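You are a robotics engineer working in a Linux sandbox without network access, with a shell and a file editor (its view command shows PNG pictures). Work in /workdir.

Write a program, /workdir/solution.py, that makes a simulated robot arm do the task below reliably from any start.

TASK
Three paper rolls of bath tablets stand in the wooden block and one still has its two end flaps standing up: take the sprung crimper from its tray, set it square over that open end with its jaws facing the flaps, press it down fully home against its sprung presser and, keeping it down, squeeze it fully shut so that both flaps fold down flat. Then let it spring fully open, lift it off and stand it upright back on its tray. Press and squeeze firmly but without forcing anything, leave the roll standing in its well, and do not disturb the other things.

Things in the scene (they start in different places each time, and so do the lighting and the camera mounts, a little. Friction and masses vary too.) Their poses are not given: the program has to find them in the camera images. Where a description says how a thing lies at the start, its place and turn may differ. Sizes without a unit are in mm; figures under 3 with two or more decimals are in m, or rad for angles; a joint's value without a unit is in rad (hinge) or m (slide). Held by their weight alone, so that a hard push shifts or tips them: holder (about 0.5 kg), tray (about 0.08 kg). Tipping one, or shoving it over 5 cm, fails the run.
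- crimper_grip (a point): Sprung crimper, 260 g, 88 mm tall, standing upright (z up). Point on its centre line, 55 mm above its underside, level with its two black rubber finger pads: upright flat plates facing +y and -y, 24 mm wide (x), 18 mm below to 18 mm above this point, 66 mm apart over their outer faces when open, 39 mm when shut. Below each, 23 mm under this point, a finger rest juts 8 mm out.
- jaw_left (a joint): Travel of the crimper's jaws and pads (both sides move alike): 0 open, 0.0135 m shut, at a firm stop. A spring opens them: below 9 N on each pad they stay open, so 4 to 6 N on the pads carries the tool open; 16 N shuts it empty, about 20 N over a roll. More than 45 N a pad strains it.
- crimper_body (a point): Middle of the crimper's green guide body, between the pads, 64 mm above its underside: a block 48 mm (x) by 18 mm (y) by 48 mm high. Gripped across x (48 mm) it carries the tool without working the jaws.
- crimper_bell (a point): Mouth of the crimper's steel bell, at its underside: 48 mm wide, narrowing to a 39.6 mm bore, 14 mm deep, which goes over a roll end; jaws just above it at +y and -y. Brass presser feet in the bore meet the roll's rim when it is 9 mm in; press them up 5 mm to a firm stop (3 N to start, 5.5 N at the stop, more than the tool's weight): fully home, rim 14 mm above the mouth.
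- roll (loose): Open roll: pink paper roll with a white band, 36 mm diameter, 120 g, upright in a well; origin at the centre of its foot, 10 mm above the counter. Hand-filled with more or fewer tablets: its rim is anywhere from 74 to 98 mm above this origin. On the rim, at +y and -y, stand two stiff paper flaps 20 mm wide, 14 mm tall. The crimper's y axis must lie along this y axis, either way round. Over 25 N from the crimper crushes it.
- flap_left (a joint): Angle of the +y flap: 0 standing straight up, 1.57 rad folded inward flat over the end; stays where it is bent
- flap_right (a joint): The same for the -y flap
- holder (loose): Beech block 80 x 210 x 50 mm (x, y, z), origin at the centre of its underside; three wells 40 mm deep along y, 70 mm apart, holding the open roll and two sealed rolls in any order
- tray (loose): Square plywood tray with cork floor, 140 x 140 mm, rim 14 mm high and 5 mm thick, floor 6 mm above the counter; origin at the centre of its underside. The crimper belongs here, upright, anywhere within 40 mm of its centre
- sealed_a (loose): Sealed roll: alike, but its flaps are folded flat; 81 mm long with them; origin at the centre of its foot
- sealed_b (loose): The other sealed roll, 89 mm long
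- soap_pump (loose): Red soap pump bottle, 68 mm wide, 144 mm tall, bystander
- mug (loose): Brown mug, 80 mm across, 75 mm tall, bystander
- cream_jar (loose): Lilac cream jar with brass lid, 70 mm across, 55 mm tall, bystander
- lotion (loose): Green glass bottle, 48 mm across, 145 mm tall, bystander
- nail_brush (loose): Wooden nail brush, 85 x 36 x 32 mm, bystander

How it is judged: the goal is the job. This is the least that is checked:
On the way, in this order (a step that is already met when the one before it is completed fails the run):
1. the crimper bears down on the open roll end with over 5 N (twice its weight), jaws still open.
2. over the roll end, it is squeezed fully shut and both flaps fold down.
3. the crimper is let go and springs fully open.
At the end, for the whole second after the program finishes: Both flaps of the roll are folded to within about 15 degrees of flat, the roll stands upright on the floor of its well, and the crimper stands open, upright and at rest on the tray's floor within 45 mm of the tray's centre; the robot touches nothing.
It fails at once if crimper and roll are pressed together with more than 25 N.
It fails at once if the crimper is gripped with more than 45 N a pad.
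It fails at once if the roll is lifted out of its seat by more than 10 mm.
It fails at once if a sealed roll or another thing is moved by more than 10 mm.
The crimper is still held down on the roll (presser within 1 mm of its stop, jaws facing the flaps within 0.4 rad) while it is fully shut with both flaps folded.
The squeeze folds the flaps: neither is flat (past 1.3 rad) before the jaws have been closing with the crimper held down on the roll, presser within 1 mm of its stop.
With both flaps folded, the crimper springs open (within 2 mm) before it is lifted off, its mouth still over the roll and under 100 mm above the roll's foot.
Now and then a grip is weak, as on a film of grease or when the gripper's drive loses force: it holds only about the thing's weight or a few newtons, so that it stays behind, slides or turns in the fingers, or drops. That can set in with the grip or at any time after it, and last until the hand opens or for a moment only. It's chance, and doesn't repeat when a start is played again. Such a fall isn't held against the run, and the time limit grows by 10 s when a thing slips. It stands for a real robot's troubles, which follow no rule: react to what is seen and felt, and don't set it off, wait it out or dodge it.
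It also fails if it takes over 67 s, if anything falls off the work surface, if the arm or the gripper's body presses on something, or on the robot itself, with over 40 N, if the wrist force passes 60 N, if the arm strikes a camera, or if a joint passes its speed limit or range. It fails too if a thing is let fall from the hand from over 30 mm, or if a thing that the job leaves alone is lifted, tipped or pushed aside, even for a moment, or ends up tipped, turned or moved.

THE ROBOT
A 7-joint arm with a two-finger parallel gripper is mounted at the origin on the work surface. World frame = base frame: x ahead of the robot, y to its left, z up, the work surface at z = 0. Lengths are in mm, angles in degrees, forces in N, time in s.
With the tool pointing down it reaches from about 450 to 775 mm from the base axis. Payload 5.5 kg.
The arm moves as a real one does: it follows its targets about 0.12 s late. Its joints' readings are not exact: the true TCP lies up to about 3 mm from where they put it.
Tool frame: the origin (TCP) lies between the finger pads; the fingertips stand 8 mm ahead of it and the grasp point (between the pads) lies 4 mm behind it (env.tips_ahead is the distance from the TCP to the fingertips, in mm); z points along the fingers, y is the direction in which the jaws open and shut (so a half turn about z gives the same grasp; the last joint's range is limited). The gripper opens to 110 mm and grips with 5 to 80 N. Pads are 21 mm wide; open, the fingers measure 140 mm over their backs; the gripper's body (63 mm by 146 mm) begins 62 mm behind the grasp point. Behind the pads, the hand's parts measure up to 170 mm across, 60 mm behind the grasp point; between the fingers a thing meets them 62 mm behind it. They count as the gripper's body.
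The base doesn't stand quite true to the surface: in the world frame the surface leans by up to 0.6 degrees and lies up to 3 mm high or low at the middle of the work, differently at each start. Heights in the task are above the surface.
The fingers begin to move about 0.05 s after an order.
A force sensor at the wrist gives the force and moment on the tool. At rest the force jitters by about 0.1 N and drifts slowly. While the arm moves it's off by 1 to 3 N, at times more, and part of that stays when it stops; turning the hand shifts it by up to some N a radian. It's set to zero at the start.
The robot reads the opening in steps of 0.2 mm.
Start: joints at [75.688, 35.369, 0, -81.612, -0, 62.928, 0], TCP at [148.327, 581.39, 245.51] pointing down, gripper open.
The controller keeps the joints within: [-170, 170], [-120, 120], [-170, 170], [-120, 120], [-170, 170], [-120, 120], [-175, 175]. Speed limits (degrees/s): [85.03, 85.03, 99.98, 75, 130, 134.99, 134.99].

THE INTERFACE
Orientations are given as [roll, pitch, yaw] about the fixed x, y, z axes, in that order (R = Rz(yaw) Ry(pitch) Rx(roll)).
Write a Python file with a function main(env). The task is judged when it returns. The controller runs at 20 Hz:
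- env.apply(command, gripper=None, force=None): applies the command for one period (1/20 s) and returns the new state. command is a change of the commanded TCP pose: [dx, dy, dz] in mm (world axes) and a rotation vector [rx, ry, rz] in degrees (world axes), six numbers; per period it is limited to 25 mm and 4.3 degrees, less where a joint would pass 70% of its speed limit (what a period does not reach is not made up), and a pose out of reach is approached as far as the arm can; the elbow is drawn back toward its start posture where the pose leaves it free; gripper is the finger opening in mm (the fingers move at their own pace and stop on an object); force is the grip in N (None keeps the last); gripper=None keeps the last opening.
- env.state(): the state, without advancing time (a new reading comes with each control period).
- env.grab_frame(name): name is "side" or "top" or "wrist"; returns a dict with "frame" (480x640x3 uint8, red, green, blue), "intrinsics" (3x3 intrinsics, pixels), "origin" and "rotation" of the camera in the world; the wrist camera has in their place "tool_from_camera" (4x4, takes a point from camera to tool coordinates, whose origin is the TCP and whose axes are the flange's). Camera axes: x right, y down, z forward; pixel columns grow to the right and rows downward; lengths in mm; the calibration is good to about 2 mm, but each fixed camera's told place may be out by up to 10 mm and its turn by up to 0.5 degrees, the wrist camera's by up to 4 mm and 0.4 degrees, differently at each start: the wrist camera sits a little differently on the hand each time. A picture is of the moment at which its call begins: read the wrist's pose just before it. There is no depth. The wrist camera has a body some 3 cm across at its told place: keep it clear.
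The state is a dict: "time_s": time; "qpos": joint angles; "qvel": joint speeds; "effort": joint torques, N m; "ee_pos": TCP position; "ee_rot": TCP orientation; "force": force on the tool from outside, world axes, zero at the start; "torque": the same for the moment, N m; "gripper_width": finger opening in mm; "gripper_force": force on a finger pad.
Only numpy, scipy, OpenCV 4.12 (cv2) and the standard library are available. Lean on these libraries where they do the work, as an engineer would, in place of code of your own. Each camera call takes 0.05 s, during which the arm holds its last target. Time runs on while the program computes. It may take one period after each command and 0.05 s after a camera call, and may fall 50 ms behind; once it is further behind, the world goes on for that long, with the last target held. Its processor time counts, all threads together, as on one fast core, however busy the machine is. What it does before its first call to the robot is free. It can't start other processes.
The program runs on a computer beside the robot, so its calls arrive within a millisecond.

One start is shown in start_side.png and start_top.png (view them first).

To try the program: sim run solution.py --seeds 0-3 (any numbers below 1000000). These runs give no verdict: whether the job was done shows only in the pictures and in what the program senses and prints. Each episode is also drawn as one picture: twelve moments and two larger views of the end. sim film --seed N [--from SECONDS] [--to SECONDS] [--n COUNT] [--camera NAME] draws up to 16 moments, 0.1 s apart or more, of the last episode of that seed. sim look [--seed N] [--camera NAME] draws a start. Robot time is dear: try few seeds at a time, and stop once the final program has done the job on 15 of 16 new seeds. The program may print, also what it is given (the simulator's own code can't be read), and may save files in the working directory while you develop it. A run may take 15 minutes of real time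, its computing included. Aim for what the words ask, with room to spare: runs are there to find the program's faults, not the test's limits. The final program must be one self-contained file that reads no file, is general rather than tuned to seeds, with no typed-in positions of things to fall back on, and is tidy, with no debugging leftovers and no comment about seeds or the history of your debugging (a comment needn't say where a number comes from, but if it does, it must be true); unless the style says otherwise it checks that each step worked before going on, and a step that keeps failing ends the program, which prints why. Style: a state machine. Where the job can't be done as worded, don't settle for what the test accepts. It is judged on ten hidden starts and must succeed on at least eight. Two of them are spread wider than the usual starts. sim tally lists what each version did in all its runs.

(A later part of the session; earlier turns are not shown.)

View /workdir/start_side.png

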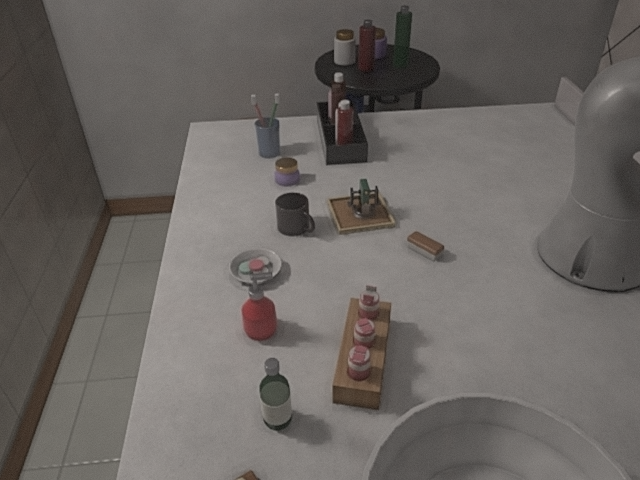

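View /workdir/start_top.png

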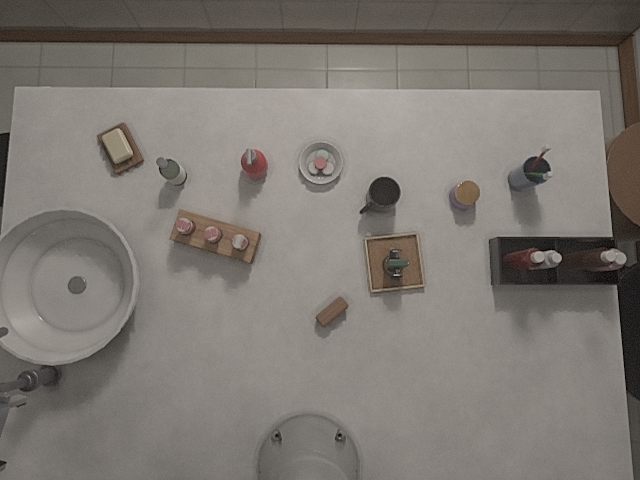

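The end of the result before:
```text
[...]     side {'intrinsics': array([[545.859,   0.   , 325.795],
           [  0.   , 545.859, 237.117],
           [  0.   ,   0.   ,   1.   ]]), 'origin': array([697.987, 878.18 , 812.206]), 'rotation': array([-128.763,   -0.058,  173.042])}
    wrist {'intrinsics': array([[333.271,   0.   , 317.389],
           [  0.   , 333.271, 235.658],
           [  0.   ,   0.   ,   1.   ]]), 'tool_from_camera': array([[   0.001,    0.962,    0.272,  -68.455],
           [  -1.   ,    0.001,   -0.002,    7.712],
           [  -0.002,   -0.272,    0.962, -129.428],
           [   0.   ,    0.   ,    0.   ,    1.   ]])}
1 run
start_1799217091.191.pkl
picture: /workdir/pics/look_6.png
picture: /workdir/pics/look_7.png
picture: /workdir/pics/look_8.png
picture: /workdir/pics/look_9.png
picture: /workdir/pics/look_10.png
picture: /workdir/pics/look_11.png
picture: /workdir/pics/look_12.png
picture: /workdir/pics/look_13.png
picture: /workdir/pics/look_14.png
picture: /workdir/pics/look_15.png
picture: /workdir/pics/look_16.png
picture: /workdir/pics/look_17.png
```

```bash
cd /workdir; python3 -c "
import cv2,numpy as np
im=[cv2.imread(f'pics/look_{i}.png')[80:400,60:560] for i in range(6,18)]
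cv2.imwrite('m.png',np.vstack([np.hstack(im[i:i+3]) for i in (0,3,6,9)]))
"
```

View /workdir/m.png

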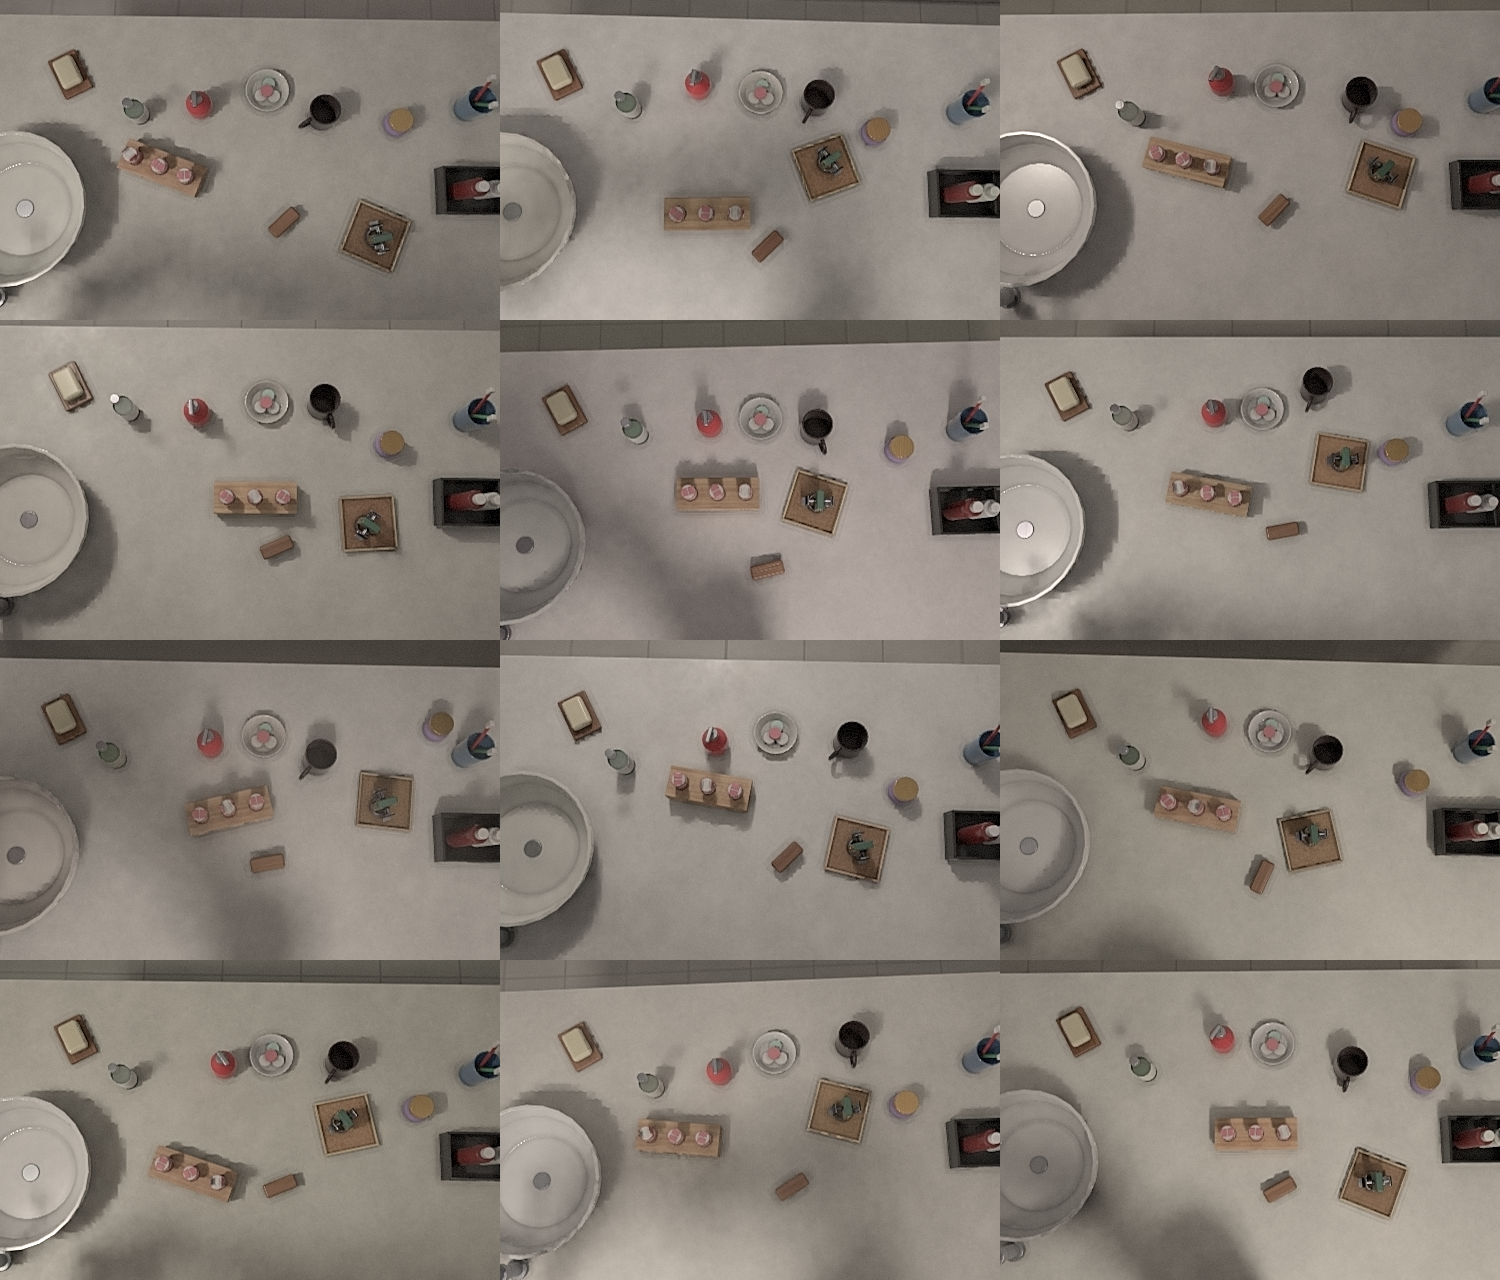

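```bash
cd /workdir; cat > coarse.py <<'E'
import numpy as np, cv2
from scipy.spatial.transform import Rotation as Rot
def rpy(a): return Rot.from_euler('xyz',a,degrees=True).as_matrix()
class View:
    def __init__(s,img,K,R,o): s.img,s.K,s.R,s.o=img,np.array(K),R,np.array(o)
    def project(s,P):
        c=(np.asarray(P,float)-s.o)@s.R
        return c[...,:2]/c[...,2:]*s.K[0,0]+s.K[:2,2]
    def plan(s,c,z,half,res,img=None):
        g=np.arange(-half,half+1e-6,res)
        X,Y=np.meshgrid(c[0]+g,c[1]+g)
        uv=s.project(np.stack([X,Y,np.full_like(X,z)],-1)).astype(np.float32)
        return cv2.remap(s.img if img is None else img,uv[...,0],uv[...,1],cv2.INTER_LINEAR)
def coarse(v,dbg=None):
    c=np.array([560.,0]);half=500;res=2
    p=cv2.GaussianBlur(v.plan(c,30,half,res),(0,0),0.8).astype(np.float32)
    m=p.sum(2)>30
    p/=np.median(p[m],0)
    r,g,b=np.moveaxis(p,2,0); s=p.sum(2)+0.05
    wood=((r-b)/s>0.09)&((g-b)/s>0.015)
    wood=cv2.morphologyEx(wood.astype(np.uint8),cv2.MORPH_CLOSE,np.ones((3,3),np.uint8))
    out={}
    for name,size in (('holder',(80,210)),('tray',(140,140))):
        best=None
        sm=cv2.resize(wood.astype(np.float32),None,fx=.5,fy=.5,interpolation=cv2.INTER_AREA)
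        g_=np.arange(-32,33)*4.;X,Y=np.meshgrid(g_,g_)
        for a in range(0,180 if name=='holder' else 90,5):
            t=np.radians(a);u=X*np.cos(t)+Y*np.sin(t);w=-X*np.sin(t)+Y*np.cos(t)
            d=np.maximum(abs(u)-size[0]/2,abs(w)-size[1]/2)
            i=(d<0)&(d>-20);o=(d>6)&(d<22)
            k=i/i.sum()-o/o.sum()
            sc=cv2.filter2D(sm,-1,k.astype(np.float32),borderType=cv2.BORDER_CONSTANT)
            _,mx,_,loc=cv2.minMaxLoc(sc)
            if best is None or mx>best[0]: best=(mx,c-half+(np.array(loc)*2+.5)*res,a)
        out[name]=best
    if dbg is not None: dbg.append(wood*255)
    return out
if __name__=='__main__':
    import pickle,glob
    f=pickle.load(open(glob.glob('d/start*')[0],'rb'))['top']
    D=[]
    for i in range(6,18):
        v=View(cv2.imread(f'pics/look_{i}.png')[...,::-1].copy(),f['intrinsics'],rpy(f['rotation']),f['origin'])
        print(i-6,coarse(v,D))
    cv2.imwrite('m.png',np.vstack([np.hstack(D[i:i+4]) for i in (0,4,8)])[::2,::2])
E
time python3 coarse.py
```

View /workdir/m.png

```text
0 {'holder': (0.5646964907646179, array([553., 233.]), 160), 'tray': (0.6552013158798218, array([ 385., -307.]), 70)}
1 {'holder': (0.8665730357170105, array([437., 121.]), 0), 'tray': (0.7088926434516907, array([ 561., -183.]), 20)}
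2 {'holder': (0.7509409189224243, array([569., 173.]), 165), 'tray': (0.7785235047340393, array([ 541., -323.]), 70)}
3 {'holder': (0.591292142868042, array([529.,  -3.]), 0), 'tray': (0.6354166865348816, array([ 465., -291.]), 0)}
4 {'holder': (0.7659175992012024, array([541.,  97.]), 0), 'tray': (0.6182885766029358, array([ 521., -159.]), 70)}
5 {'holder': (0.48076924681663513, array([541., 121.]), 170), 'tray': (0.6266666650772095, array([ 621., -223.]), 85)}
6 {'holder': (0.5051916837692261, array([553.,  65.]), 15), 'tray': (0.59333336353302, array([ 569., -335.]), 85)}
7 {'holder': (0.5657051205635071, array([601., 117.]), 170), 'tray': (0.6879166960716248, array([ 453., -259.]), 75)}
8 {'holder': (0.5809295177459717, array([557., 149.]), 170), 'tray': (0.6129167079925537, array([ 473., -147.]), 15)}
9 {'holder': (0.38298720121383667, array([433., 157.]), 165), 'tray': (0.655620813369751, array([ 565., -235.]), 20)}
10 {'holder': (0.48352304100990295, array([529., 201.]), 0), 'tray': (0.62458336353302, array([ 597., -223.]), 75)}
11 {'holder': (0.7902621626853943, array([541.,  -3.]), 0), 'tray': (0.6161912679672241, array([ 417., -303.]), 70)}

real	0m1.981s
user	0m2.445s
sys	0m0.118s
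```

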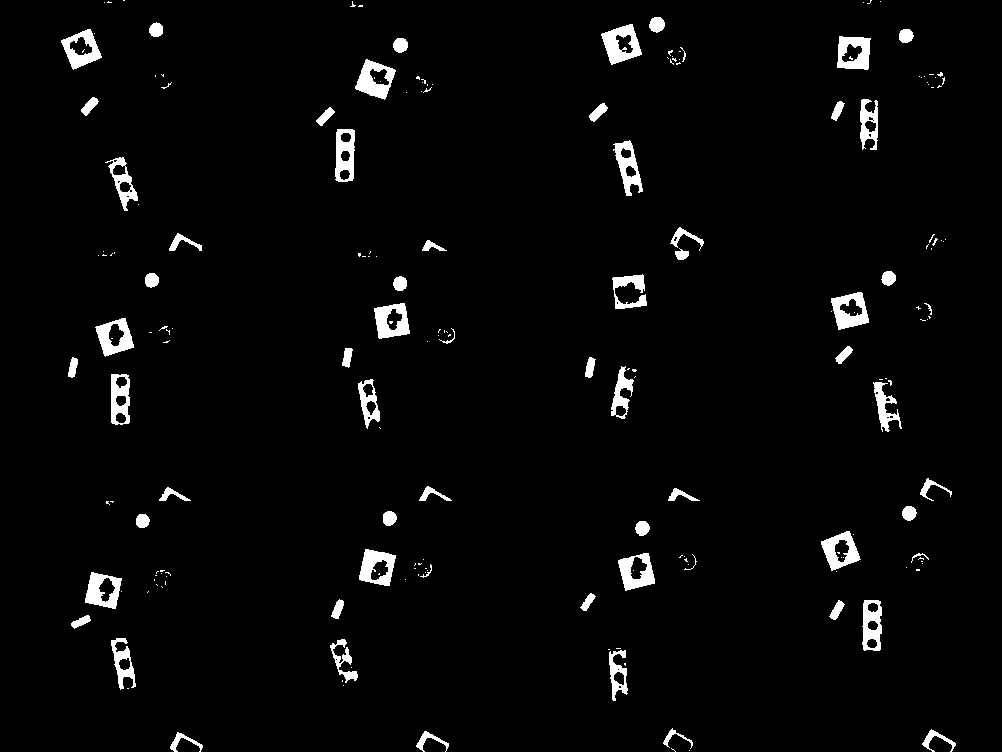

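```bash
cd /workdir; sed -i 's/(r-b)\/s>0.09/(r-b)\/s>0.065/' coarse.py; python3 - <<'E'
src=open('coarse.py').read().split("if __name__")[0]
src+='''
import pickle,time
def down(yaw): return rpy([180,0,yaw])
class Arm:
    def __init__(s,env): s.env=env; s.s=env.state(); s.log=[]
    def step(s,d=(0,0,0),r=(0,0,0),g=None,f=None):
        s.s=s.env.apply([*d,*r],g,f); s.log.append(s.s)
    def wait(s,n,**k):
        for _ in range(n): s.step(**k)
    def move(s,p,yaw,v=350,settle=5):
        p0=s.s['ee_pos'].copy(); y0=s.s['ee_rot'][2]%360; R0=rpy(s.s['ee_rot'])
        d=np.array(p)-p0; dy=yaw-y0
        tilt=Rot.from_matrix(down(y0)@R0.T).as_rotvec(degrees=True)
        n=int(max(np.linalg.norm(d)/v*1.5,abs(dy)/75*1.5,0.4)*20)
        t=np.linspace(0,1,n+1); w=np.diff(3*t*t-2*t**3)
        for k in w: s.step(d*k,(tilt+[0,0,dy])*k)
        s.wait(settle)
    def shot(s):
        st=s.env.state(); f=s.env.grab_frame('wrist'); f['st']=st; return f
def main(env):
    np.set_printoptions(precision=1,suppress=True)
    out={'top':env.grab_frame('top'),'side':env.grab_frame('side')}
    f=out['top']; c=coarse(View(f['frame'],f['intrinsics'],rpy(f['rotation']),f['origin'])); out['c']=c; print(c)
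    a=Arm(env); a.move(a.s['ee_pos']+[0,0,50],255,settle=0);a.wait(3)
    h=c['holder'][1]; t=c['tray'][1]; W=[]
    def look(c,z,yaw,off=0):
        x=np.array([np.cos(np.radians(yaw)),np.sin(np.radians(yaw))])
        p=[*(c+x*off),z]
        a.move(p,yaw); W.append(a.shot()); print(a.s['time_s'],a.s['ee_pos']-p,a.s['ee_rot'],a.s['qpos'],a.s['force'])
    look(h,280,180,30)
    look(h,170,180,40)
    look(h,170,180,0)
    look(h,170,180,80)
    look(h,170,235,20)
    look(h,170,125,20)
    look(t,200,125,30)
    look(t,130,180,40)
    look(t,130,180,0)
    look(t,130,90,30)
    out['W']=W
    pickle.dump(out,open(f'd/p1_{int(h[0])}_{int(h[1])}.pkl','wb'))
'''
open('probe1.py','w').write(src)
E
sim run probe1.py --seeds 0-2; ls d
```

```text
seed 0: ran (17.37 s, 0.12 s of it while the program computed)
  peaks (forces smoothed over 0.04 s; joint_speed as a share of its limit): {'wrist_N': 4.27, 'joint_speed': 0.63}
  printed:
    {'holder': (0.8739112615585327, array([553., 233.]), 160), 'tray': (0.7374160885810852, array([ 385., -307.]), 70)}
    3.175 [-0.1 -0.1  0.7] [-180.   -0.  180.] [ 34.8  30.7 -15.7 -84.9   8.7  65.7  17.7] [ 3.4 -3.7 -0.4]
    3.925 [-0.  -0.1  0.2] [-180.   -0.  180.] [ 32.2  37.3 -11.  -92.    8.4  51.6  18.2] [ 3.2 -3.7 -0.2]
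    4.625 [-0.1  0.  -0.2] [180.   0. 180.] [ 28.5  41.1  -8.6 -84.7   6.9  54.7  18.1] [ 3.2 -3.9  0. ]
    5.325 [0.4 0.1 0.1] [ 180.   -0. -180.] [ 31.3  33.2  -6.8 -98.7   5.   48.4  22.3] [ 3.4 -3.7 -0.3]
    6.675 [-0.3 -0.  -0.1] [-180.   -0. -125.] [ 17.8  39.1   5.8 -88.2  -4.6  53.  -29.8] [ 1.2 -0.4  0.1]
    9.125 [ 0. -0.  0.] [-180.    -0.   125.1] [ 34.2  41.2 -14.3 -85.5  11.5  54.8  71.6] [ 1.7 -7.3  0.3]
    11.825 [ 0.  0. -0.] [180.   0. 125.] [ -25.4   24.2  -14.9 -108.8    8.1   48.    10.5] [ 2.1 -7.2  0.2]
    13.225 [-0. -0.  0.] [180.  -0. 180.] [ -41.6   30.8   -0.1 -111.1    0.1   38.   -41.7] [ 3.2 -3.9  0.1]
    13.925 [-0.1 -0.  -0. ] [-180.    0. -180.] [ -38.6   33.6    0.  -105.9   -0.    40.5  -38.6] [ 3.4 -3.8  0.3]
    16.025 [0.1 0.  0. ] [-180.   -0.   90.] [ -22.    33.1  -17.3 -109.    14.7   40.    42. ] [-0.5 -8.3  0.1]
seed 1: ran (16.42 s, 0.12 s of it while the program computed)
  peaks (forces smoothed over 0.04 s; joint_speed as a share of its limit): {'wrist_N': 4.24, 'joint_speed': 0.55}
  printed:
    {'holder': (0.9522472023963928, array([437., 109.]), 0), 'tray': (0.7751677632331848, array([ 557., -183.]), 20)}
    3.3167 [-0.1 -0.1  0.7] [-180.   -0.  180.] [  36.8   12.6  -24.8 -111.     6.2   57.7    9.2] [-3.4  0.3 -0. ]
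    4.0667 [-0.  -0.1  0.2] [-180.   -0.  180.] [  32.1   22.5  -19.7 -118.3   11.3   40.9    5.2] [-3.1  0.4 -0.1]
    4.7667 [-0.1 -0.  -0.2] [180.   0. 180.] [  29.    26.4  -18.4 -112.1   11.8   43.3    3.9] [-3.3  0.5 -0.1]
    5.4667 [21.9  6.5  5. ] [-179.7   -0.9 -180. ] [  32.2   20.6  -17.7 -119.9    9.2   41.8    8.5] [-3.4  0.2  0.2]
    6.8167 [-0.2  0.  -0. ] [-179.5   -0.  -125. ] [  16.2   23.7   -4.4 -114.8    2.1   41.3  -44.4] [-0.9 -0.3 -0.1]
    9.2667 [ 0. -0.  0.] [-179.8   -0.3  125.1] [  36.    26.6  -24.1 -112.9   15.6   43.9   57.7] [-4.1  2.5  0. ]
    10.8667 [-0.   0.1 -0. ] [-180.    0.  125.] [ -3.8  35.4 -17.7 -91.1  12.4  55.4  29.5] [-4.5  2.5 -0.1]
    12.2667 [ 0.  -0.1  0. ] [180.  -0. 180.] [-19.3  38.9  -0.3 -95.7   0.2  45.4 -19.7] [-3.3  0.2 -0.1]
    12.9667 [-0.1 -0.  -0. ] [-180.    0. -180.] [-18.1  42.7  -0.2 -88.4   0.2  48.9 -18.4] [-3.2  0.2  0. ]
    15.0667 [ 0.1 -0.   0. ] [-180.   -0.   90.] [ -5.   42.8 -15.1 -90.1  13.6  48.9  64.8] [-3.8  4.1  0.1]
seed 2: ran (17.17 s, 0.12 s of it while the program computed)
  peaks (forces smoothed over 0.04 s; joint_speed as a share of its limit): {'wrist_N': 4.28, 'joint_speed': 0.64}
  printed:
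    {'holder': (0.9183276891708374, array([565., 201.]), 165), 'tray': (0.775587260723114, array([ 533., -287.]), 70)}
    3.325 [-0.1 -0.1  0.7] [-180.   -0.  180.] [ 31.5  30.6 -15.8 -85.1   8.7  65.6  14.2] [-1.  -0.8  0.4]
    4.075 [-0.  -0.   0.2] [-180.   -0.  180.] [ 28.8  37.1 -11.  -92.2   8.5  51.5  14.6] [-0.8 -0.8 -0.2]
    4.775 [-0.1  0.  -0.2] [180.   0. 180.] [ 25.3  41.1  -8.6 -84.8   6.9  54.6  14.8] [-0.5 -0.7 -0.1]
    5.475 [0.6 0.1 0.1] [ 180.   -0. -180.] [ 27.8  33.   -7.  -99.1   5.1  48.2  18.4] [-1.2 -0.7  0. ]
    6.825 [-0.3 -0.  -0.1] [-180.   -0. -125.] [ 14.5  39.1   5.7 -88.1  -4.5  53.  -33.3] [-0.2 -0.5  0.1]
    9.275 [ 0. -0.  0.] [-180.    -0.   125.1] [ 31.   41.  -14.4 -85.8  11.5  54.6  68.3] [-1.6 -0.3 -0.1]
    11.625 [-0.  0. -0.] [180.   0. 125.] [-20.8  36.4  -9.  -88.    6.4  56.2  23.4] [-1.4  0.1 -0.2]
    13.025 [-0. -0.  0.] [180.  -0. 180.] [-33.4  41.2   4.6 -91.5  -4.1  47.5 -27.1] [-1.1 -0.6  0.4]
    13.725 [-0.1  0.  -0. ] [-180.    0. -180.] [-30.7  44.8   3.7 -84.5  -3.3  50.8 -26.1] [-0.9 -0.6 -0.2]
    15.825 [ 0.1 -0.   0. ] [-180.   -0.   90.] [-16.9  44.  -13.1 -87.3  11.8  50.1  55.9] [-1.8  0.6  0.1]
seed 0 drawn, picture: /workdir/pics/film_4_0.png
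seed 1 drawn, picture: /workdir/pics/film_4_1.png
seed 2 drawn, picture: /workdir/pics/film_4_2.png
3 run
p1_437_109.pkl
p1_553_233.pkl
p1_565_201.pkl
start_1799217091.191.pkl
```

```bash
cd /workdir; python3 -c "
import cv2,numpy as np,pickle
d=pickle.load(open('d/p1_553_233.pkl','rb'))
im=[w['frame'][...,::-1] for w in d['W']]
cv2.imwrite('m.png',np.vstack([np.hstack(im[i:i+2]) for i in (0,2,4)]))
cv2.imwrite('m2.png',np.vstack([np.hstack(im[i:i+2]) for i in (6,8)]))
"
```

View /workdir/m.png

View /workdir/m2.png

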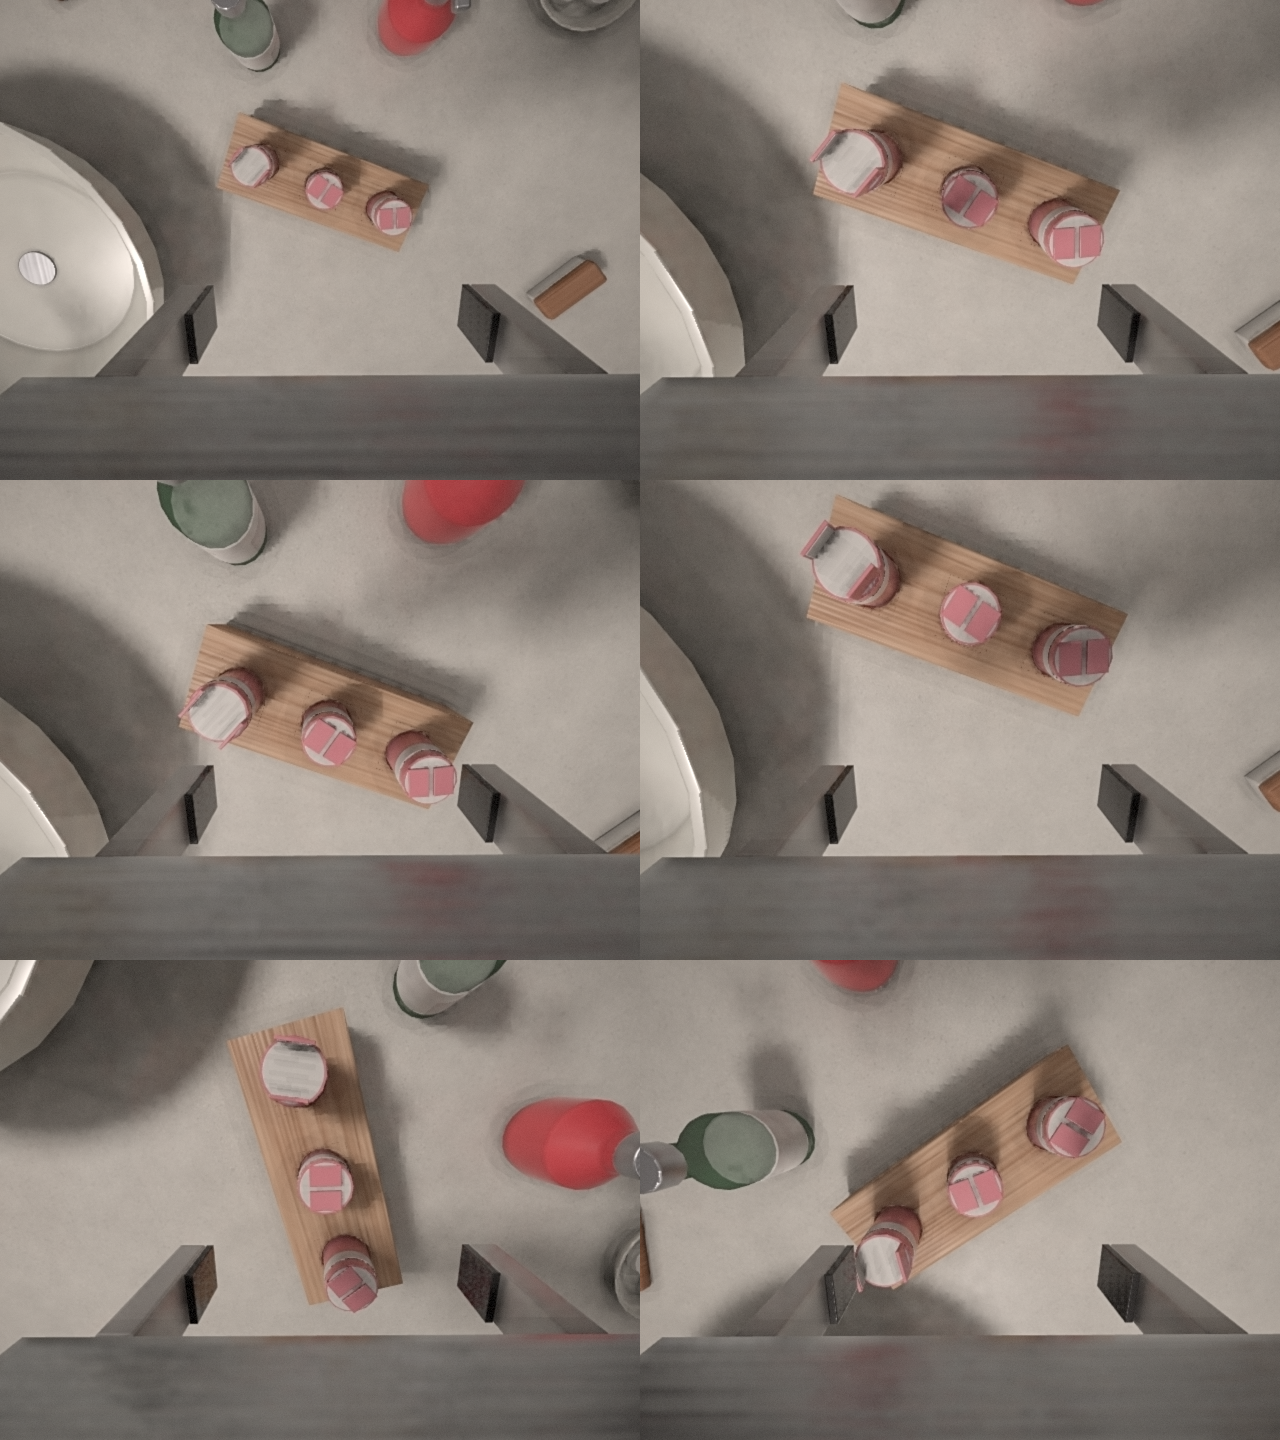

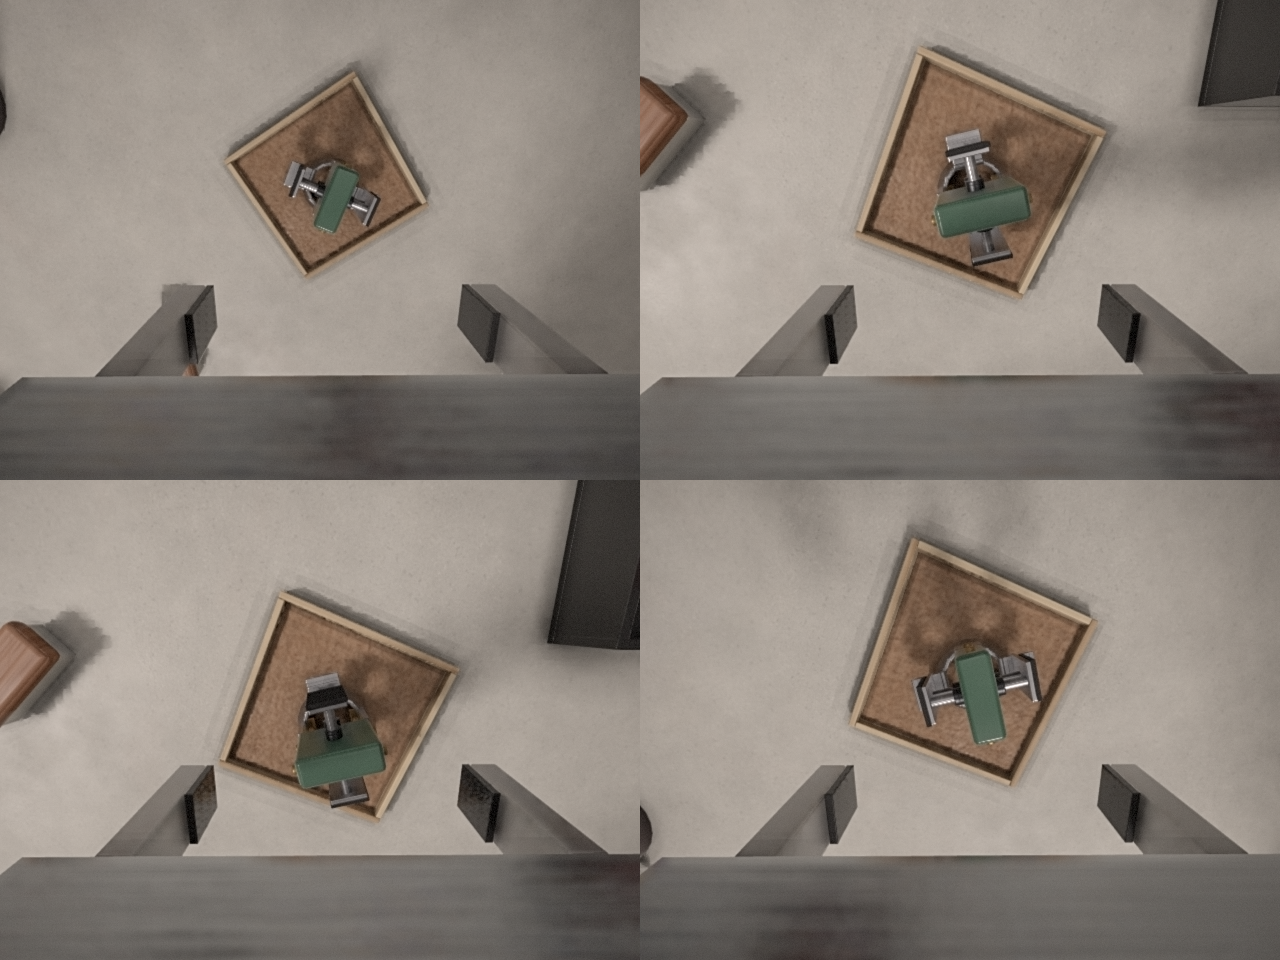

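```bash
cd /workdir; cat > z.py <<'E'
import cv2,numpy as np,pickle,glob
from coarse import *
def wv(f):
    T=np.array(f['tool_from_camera']);R=rpy(f['st']['ee_rot'])
    return View(f['frame'],f['intrinsics'],R@T[:3,:3],f['st']['ee_pos']+R@T[:3,3])
if __name__=='__main__':
  rows=[]
  for fn in sorted(glob.glob('d/p1*')):
    d=pickle.load(open(fn,'rb')); f=d['W'][0]; T=np.array(f['tool_from_camera']); print(T.round(3),f['intrinsics'],f['st']['gripper_width'])
    v=View(f['frame'],f['intrinsics'],T[:3,:3],T[:3,3]); row=[]
    for sg in (1,-1):
        P=np.array([[x,sg*55.3,z] for x,z in ((-10.5,8),(10.5,8),(10.5,-16),(-10.5,-16))])
        uv=v.project(P); c=(uv.mean(0)-[50,55]).astype(int)
        im=cv2.resize(f['frame'][c[1]:c[1]+110,c[0]:c[0]+100,::-1],None,fx=4,fy=4,interpolation=cv2.INTER_CUBIC)
        cv2.polylines(im,[((uv-c+.5)*4).astype(np.int32)],True,(0,255,0)); row.append(im)
    f=d['W'][7]; row.append(cv2.resize(f['frame'][120:285,250:415,::-1],(440,440),interpolation=cv2.INTER_CUBIC))
    rows.append(np.hstack(row))
  cv2.imwrite('m.png',np.vstack(rows))
  rows=[]
  for fn in sorted(glob.glob('d/p1*')):
    d=pickle.load(open(fn,'rb')); rows.append(np.hstack([cv2.resize(d['W'][k]['frame'][20:280,130:510,::-1],None,fx=2,fy=2,interpolation=cv2.INTER_CUBIC) for k in (1,3)]))
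  cv2.imwrite('m2.png',np.vstack(rows))
E
python3 z.py
```

View /workdir/m.png

View /workdir/m2.png

```text
[[ 1.00000e-03  9.62000e-01  2.72000e-01 -6.84550e+01]
 [-1.00000e+00  1.00000e-03 -2.00000e-03  7.71200e+00]
 [-2.00000e-03 -2.72000e-01  9.62000e-01 -1.29429e+02]
 [ 0.00000e+00  0.00000e+00  0.00000e+00  1.00000e+00]] [[333.27123307   0.         317.38863091]
 [  0.         333.27123307 235.65772067]
 [  0.           0.           1.        ]] 110.594
[[ 1.00000e-03  9.62000e-01  2.72000e-01 -6.84550e+01]
 [-1.00000e+00  1.00000e-03 -2.00000e-03  7.71200e+00]
 [-2.00000e-03 -2.72000e-01  9.62000e-01 -1.29428e+02]
 [ 0.00000e+00  0.00000e+00  0.00000e+00  1.00000e+00]] [[333.27123307   0.         317.38863091]
 [  0.         333.27123307 235.65772067]
 [  0.           0.           1.        ]] 110.594
[[ 1.0000e-03  9.6200e-01  2.7200e-01 -6.8455e+01]
 [-1.0000e+00  1.0000e-03 -2.0000e-03  7.7100e+00]
 [-2.0000e-03 -2.7200e-01  9.6200e-01 -1.2943e+02]
 [ 0.0000e+00  0.0000e+00  0.0000e+00  1.0000e+00]] [[333.27123307   0.         317.38863091]
 [  0.         333.27123307 235.65772067]
 [  0.           0.           1.        ]] 110.594
```

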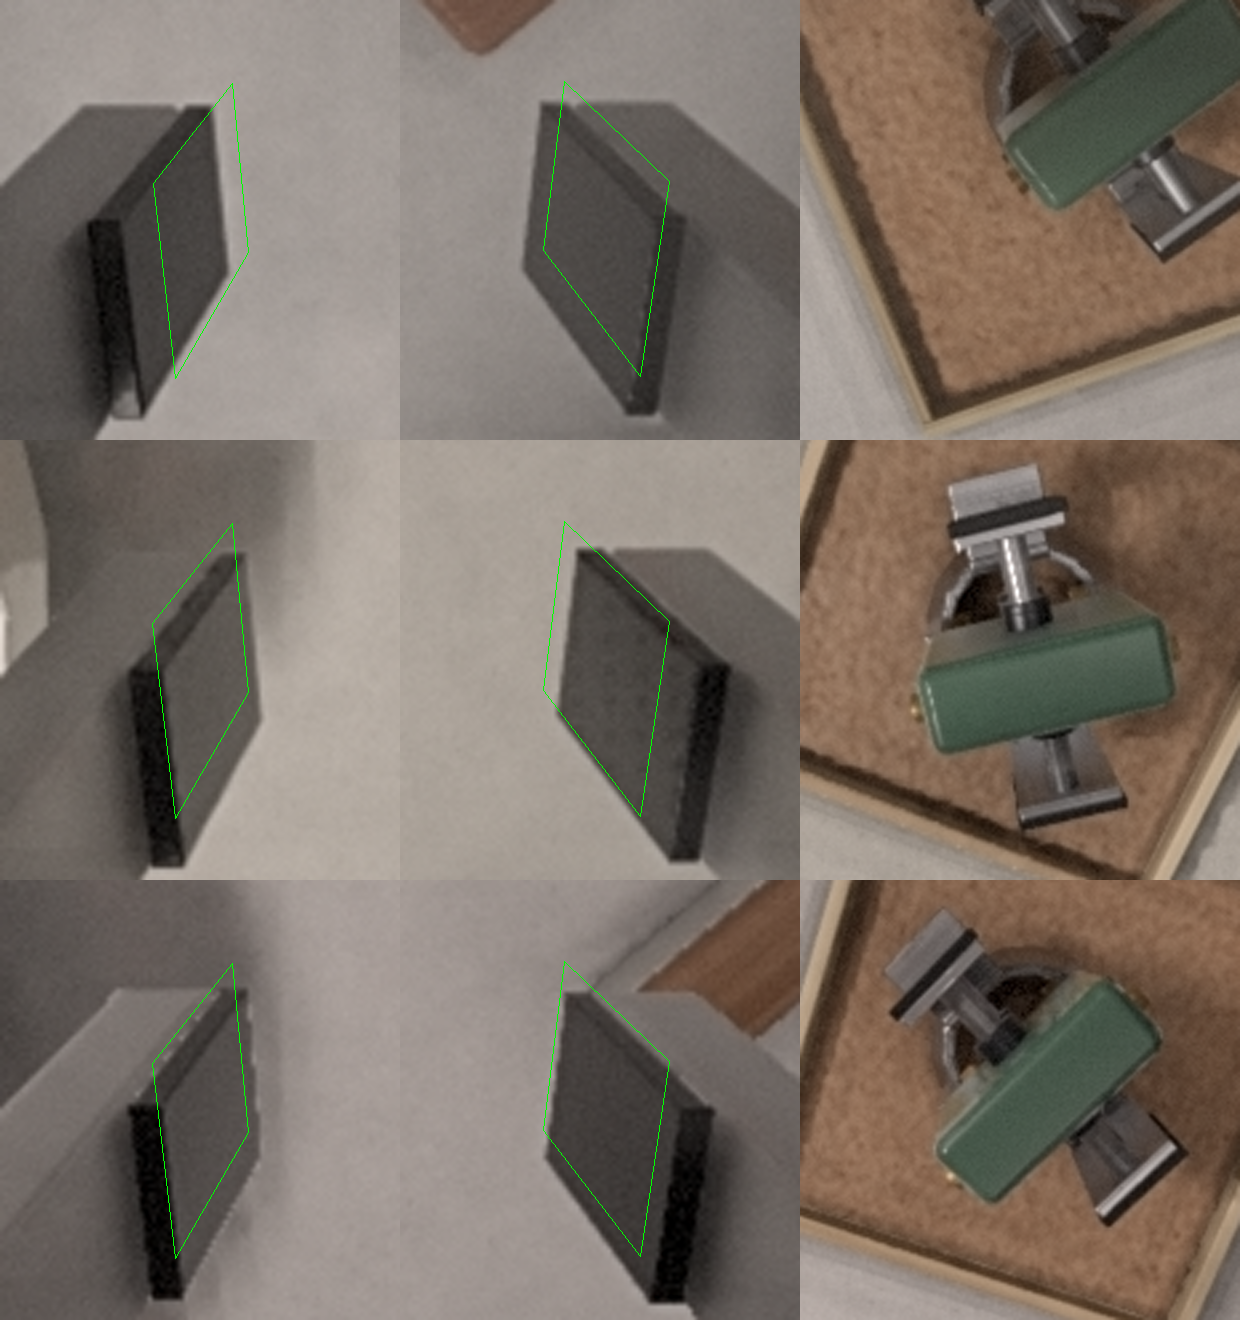

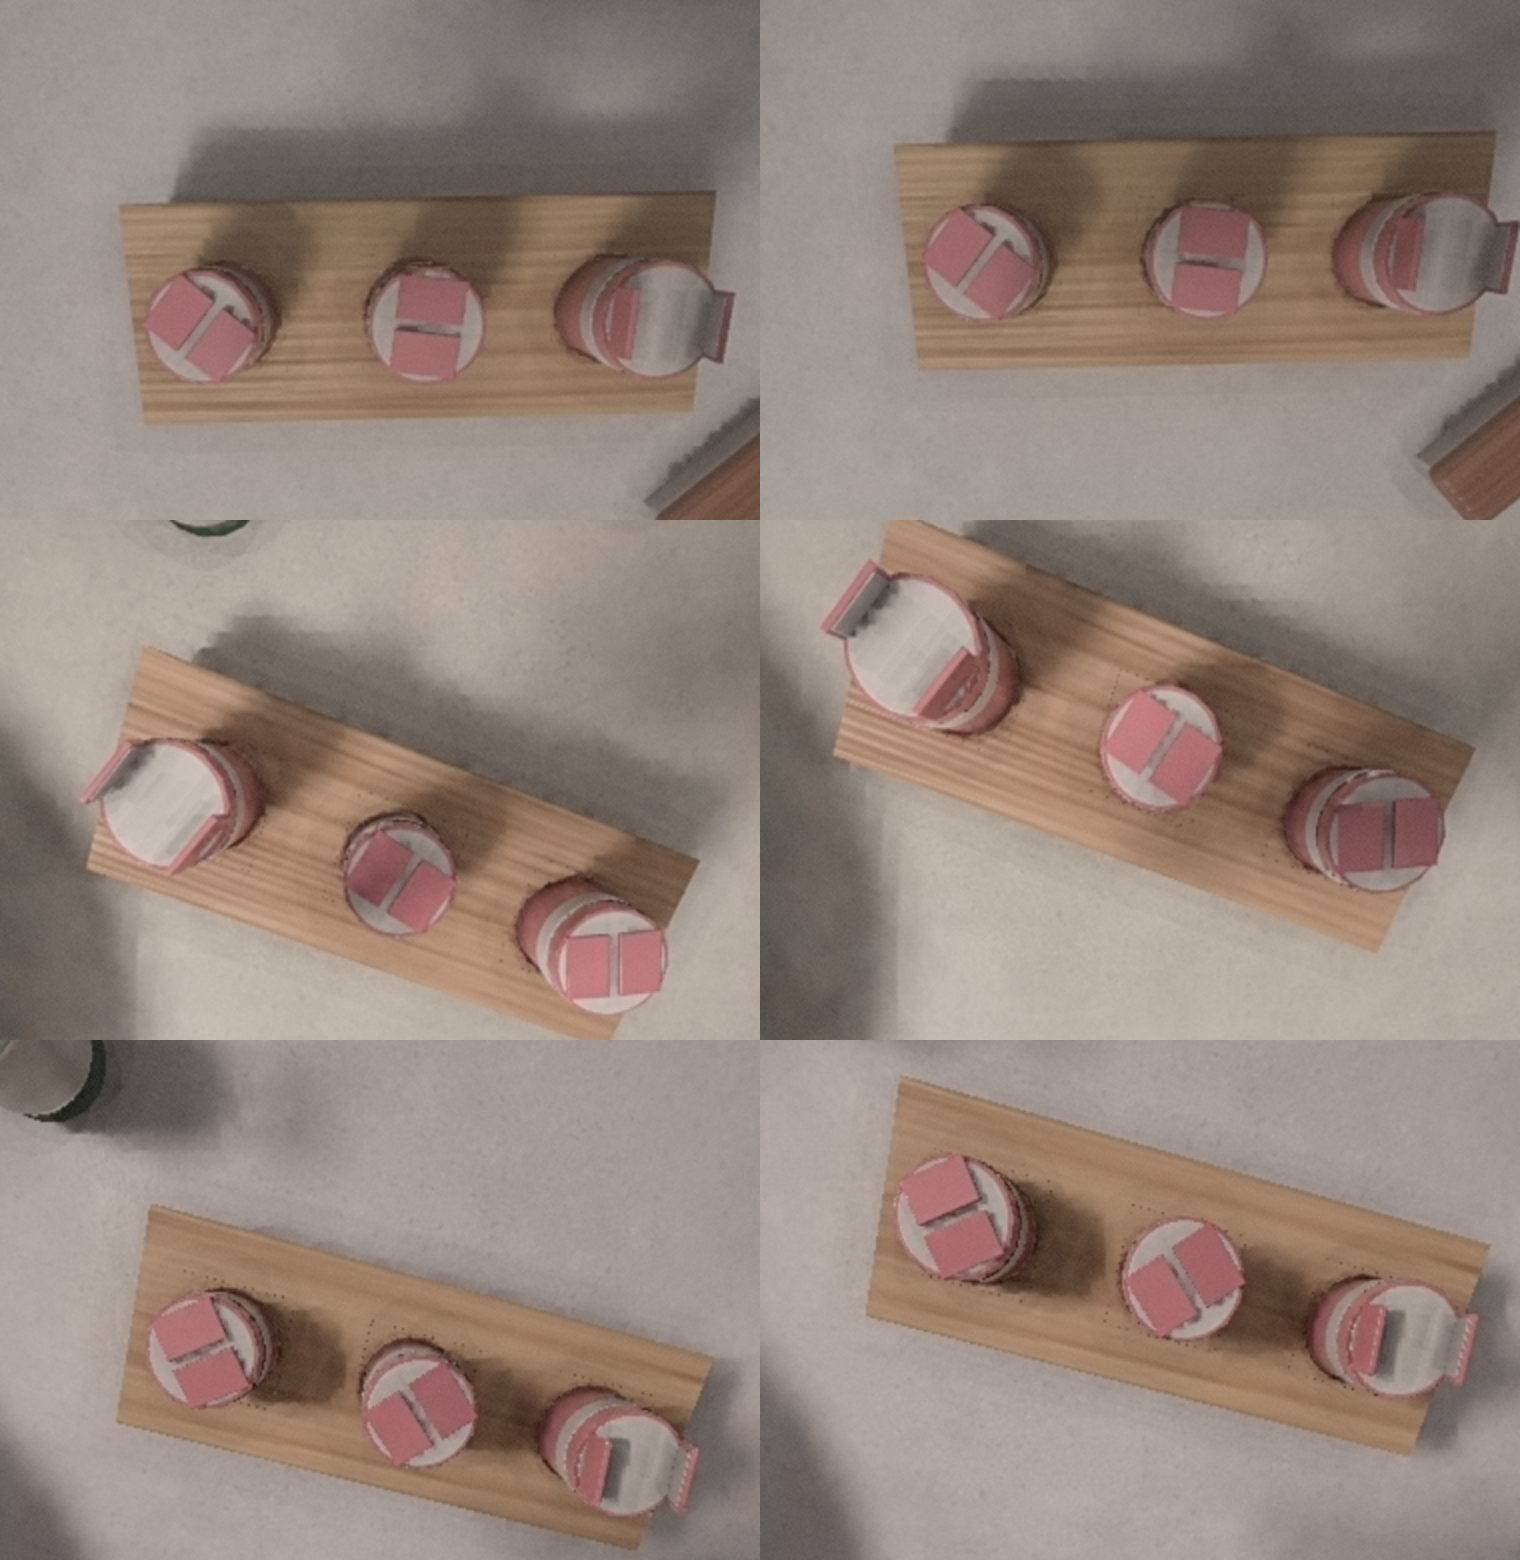

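```bash
cd /workdir; cat > e.py <<'E'
from z import *
from scipy.optimize import least_squares
from scipy.ndimage import map_coordinates, gaussian_filter1d
np.set_printoptions(precision=2,suppress=True,linewidth=150)
def seg(a,b,out,n,m=.15):
    a,b=np.array(a,float),np.array(b,float);t=np.linspace(m,1-m,n)[:,None]
    return np.stack([a+t*(b-a),np.tile((b-a)/np.linalg.norm(b-a),(n,1)),np.tile(out,(n,1))],1)
def find(v,img,E,reach):
    P,T,O=E[:,0],E[:,1],E[:,2]
    uv=v.project(P);t=v.project(P+T)-uv;n=t[:,::-1]*[1,-1];n/=np.linalg.norm(n,axis=1,keepdims=True)
    n*=np.sign(((v.project(P+O)-uv)*n).sum(1))[:,None]
    s=np.arange(-reach-2,reach+2.01,.25)
    q=uv[:,None]+s[:,None]*n[:,None]
    pr=map_coordinates(img,[q[...,1],q[...,0]],order=1,mode='nearest')
    g=-gaussian_filter1d(pr,3,axis=1,order=1)[:,8:-8]*4
    k=g.argmax(1)
    return uv+s[8:-8][k][:,None]*n,n,g.max(1)
def pads(w,zt=8,hw=10.5,zb=-16):
    E=[]
    for sg in (1,-1):
        y=sg*w/2
        E+=[seg((-hw,y,zt),(hw,y,zt),(0,0,1),10),seg((hw,y,zt),(hw,y,zb),(1,0,0),10),seg((-hw,y,zt),(-hw,y+sg*3,zt),(0,0,1),3,.25)]
    return np.concatenate(E)
def pink(img):
    f=img.astype(np.float32);return (f[...,0]-f[...,1])/(f.sum(2)+15)
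def circ(x,r):
    a=np.radians(np.arange(0,360,8.));a=a[abs(np.sin(a-x[3]))<.7];u=np.c_[np.cos(a),np.sin(a),0*a]
    return np.stack([x[:3]+r*u,np.c_[-u[:,1],u[:,0],0*a],u],1)
if __name__=='__main__':
 for fn in sorted(glob.glob('d/p1*')):
    d=pickle.load(open(fn,'rb'))
    for f in d['W'][:7:2]:
        T=np.array(f['tool_from_camera']); img=-np.log(f['frame'].astype(np.float32).mean(2)+10)
        e=np.array([-2.5,0,0.]);E=pads(f['st']['gripper_width'])
        V=lambda e:View(None,f['intrinsics'],T[:3,:3],T[:3,3]+e)
        for reach in (10,4,2):
            q,n,g=find(V(e),img,E,reach)
            r=least_squares(lambda e:((V(e).project(E[:,0])-q)*n).sum(1),e,loss='soft_l1',f_scale=.4);e=r.x
        print(fn,e,np.median(abs(r.fun)).round(2),r.fun[[20,21,22,43,44,45]])
    # open roll
    v=wv(d['W'][0]);h=d['c']['holder'][1]
    p=v.plan(h,96,130,1,pink(v.img)); g=np.arange(-22,23);X,Y=np.meshgrid(g,g);R=np.hypot(X,Y)
    ring=(R>16)&(R<19);ins=R<12
    sc=cv2.filter2D(p,-1,(ring/ring.sum()-2*ins/ins.sum()).astype(np.float32));_,mx,_,loc=cv2.minMaxLoc(sc)
    c=h-130+np.array(loc);print(mx,c)
    yaw={'437':0,'553':-.7,'565':-.25}[fn[5:8]]
    def VV(f,e):
        v=wv(f);v.o=v.o+rpy(f['st']['ee_rot'])@np.array([e[0],e[1],0]);return v
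    for sel in ([0,1,2,3],[0,1,2,3,4,5]):
        x=np.array([*c,96,16.7,-2.5,0]);Ws=[d['W'][i] for i in sel]
        for it,reach in enumerate((8,8,6,4,2,2)):
            M=[find(VV(f,x[4:]),-pink(f['frame']),circ(np.r_[x[:3],yaw],x[3]),reach) for f in Ws]
            def res(x): return np.concatenate([((VV(f,x[4:]).project(circ(np.r_[x[:3],yaw],x[3])[:,0])-q)*n).sum(1) for f,(q,n,g) in zip(Ws,M)]+[(x[4:]-[-2.5,0])*.05,[(x[3]-16.7)*(10 if it<3 else 0)]])
            r=least_squares(res,x,loss='cauchy',f_scale=.5);x=r.x
        print(x,np.median(abs(r.fun[:-3].reshape(len(sel),-1)),1))
E
python3 e.py
```

```text
d/p1_437_109.pkl [-2.3  -2.36  0.52] 0.23 [0.48 0.48 0.48 0.23 0.23 0.23]
d/p1_437_109.pkl [-2.32 -2.36  0.5 ] 0.23 [0.5  0.5  0.5  0.25 0.25 0.25]
d/p1_437_109.pkl [-2.35 -2.37  0.57] 0.2 [0.51 0.26 0.26 0.51 0.26 0.26]
d/p1_437_109.pkl [-2.34 -2.39  0.49] 0.03 [ 0.47  0.47  0.47 -0.03 -0.03  0.22]
0.03846544399857521 [443.  28.]
[443.8   29.95  98.48  16.41  -0.93  -0.74] [0.25 0.02 0.24 0.22]
[445.24  28.44  98.45  16.39  -2.37  -2.25] [0.25 0.01 0.25 0.01 0.25 0.  ]
d/p1_553_233.pkl [-2.86  1.57  1.02] 0.25 [0.76 0.76 0.76 0.26 0.26 0.01]
d/p1_553_233.pkl [-2.85  1.58  1.  ] 0.29 [0.84 0.84 0.84 0.34 0.09 0.09]
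d/p1_553_233.pkl [-2.84  1.56  1.01] 0.24 [ 0.99  0.99  0.99  0.49 -0.01 -0.01]
d/p1_553_233.pkl [-2.84  1.55  1.01] 0.24 [0.83 0.83 0.83 0.33 0.08 0.08]
0.048699699342250824 [571. 301.]
[573.3  298.65 112.27  16.49  -2.94   0.35] [0.45 0.23 0.41 0.19]
[573.23 299.75 112.22  16.53  -2.89   1.48] [0.46 0.21 0.42 0.2  0.2  0.94]
d/p1_565_201.pkl [-3.72  0.83 -0.57] 0.29 [-0.5  -0.75 -1.    0.75  0.75  0.5 ]
d/p1_565_201.pkl [-3.67  0.88 -0.75] 0.38 [-0.03 -0.28 -0.28  1.97 -0.53 -0.53]
d/p1_565_201.pkl [-3.77  0.85 -0.53] 0.27 [-0.29 -0.54 -0.54  0.97  0.97  0.97]
d/p1_565_201.pkl [-3.72  0.87 -0.6 ] 0.28 [-0.44 -0.44 -0.44  0.81  1.06  0.81]
0.043484341353178024 [538. 125.]
[539.63 126.09  92.82  16.45  -2.51  -0.12] [0.27 0.37 0.52 0.04]
[540.76 128.35  93.09  16.35  -3.51   1.59] [0.27 0.48 0.37 0.31 0.2  0.22]
```

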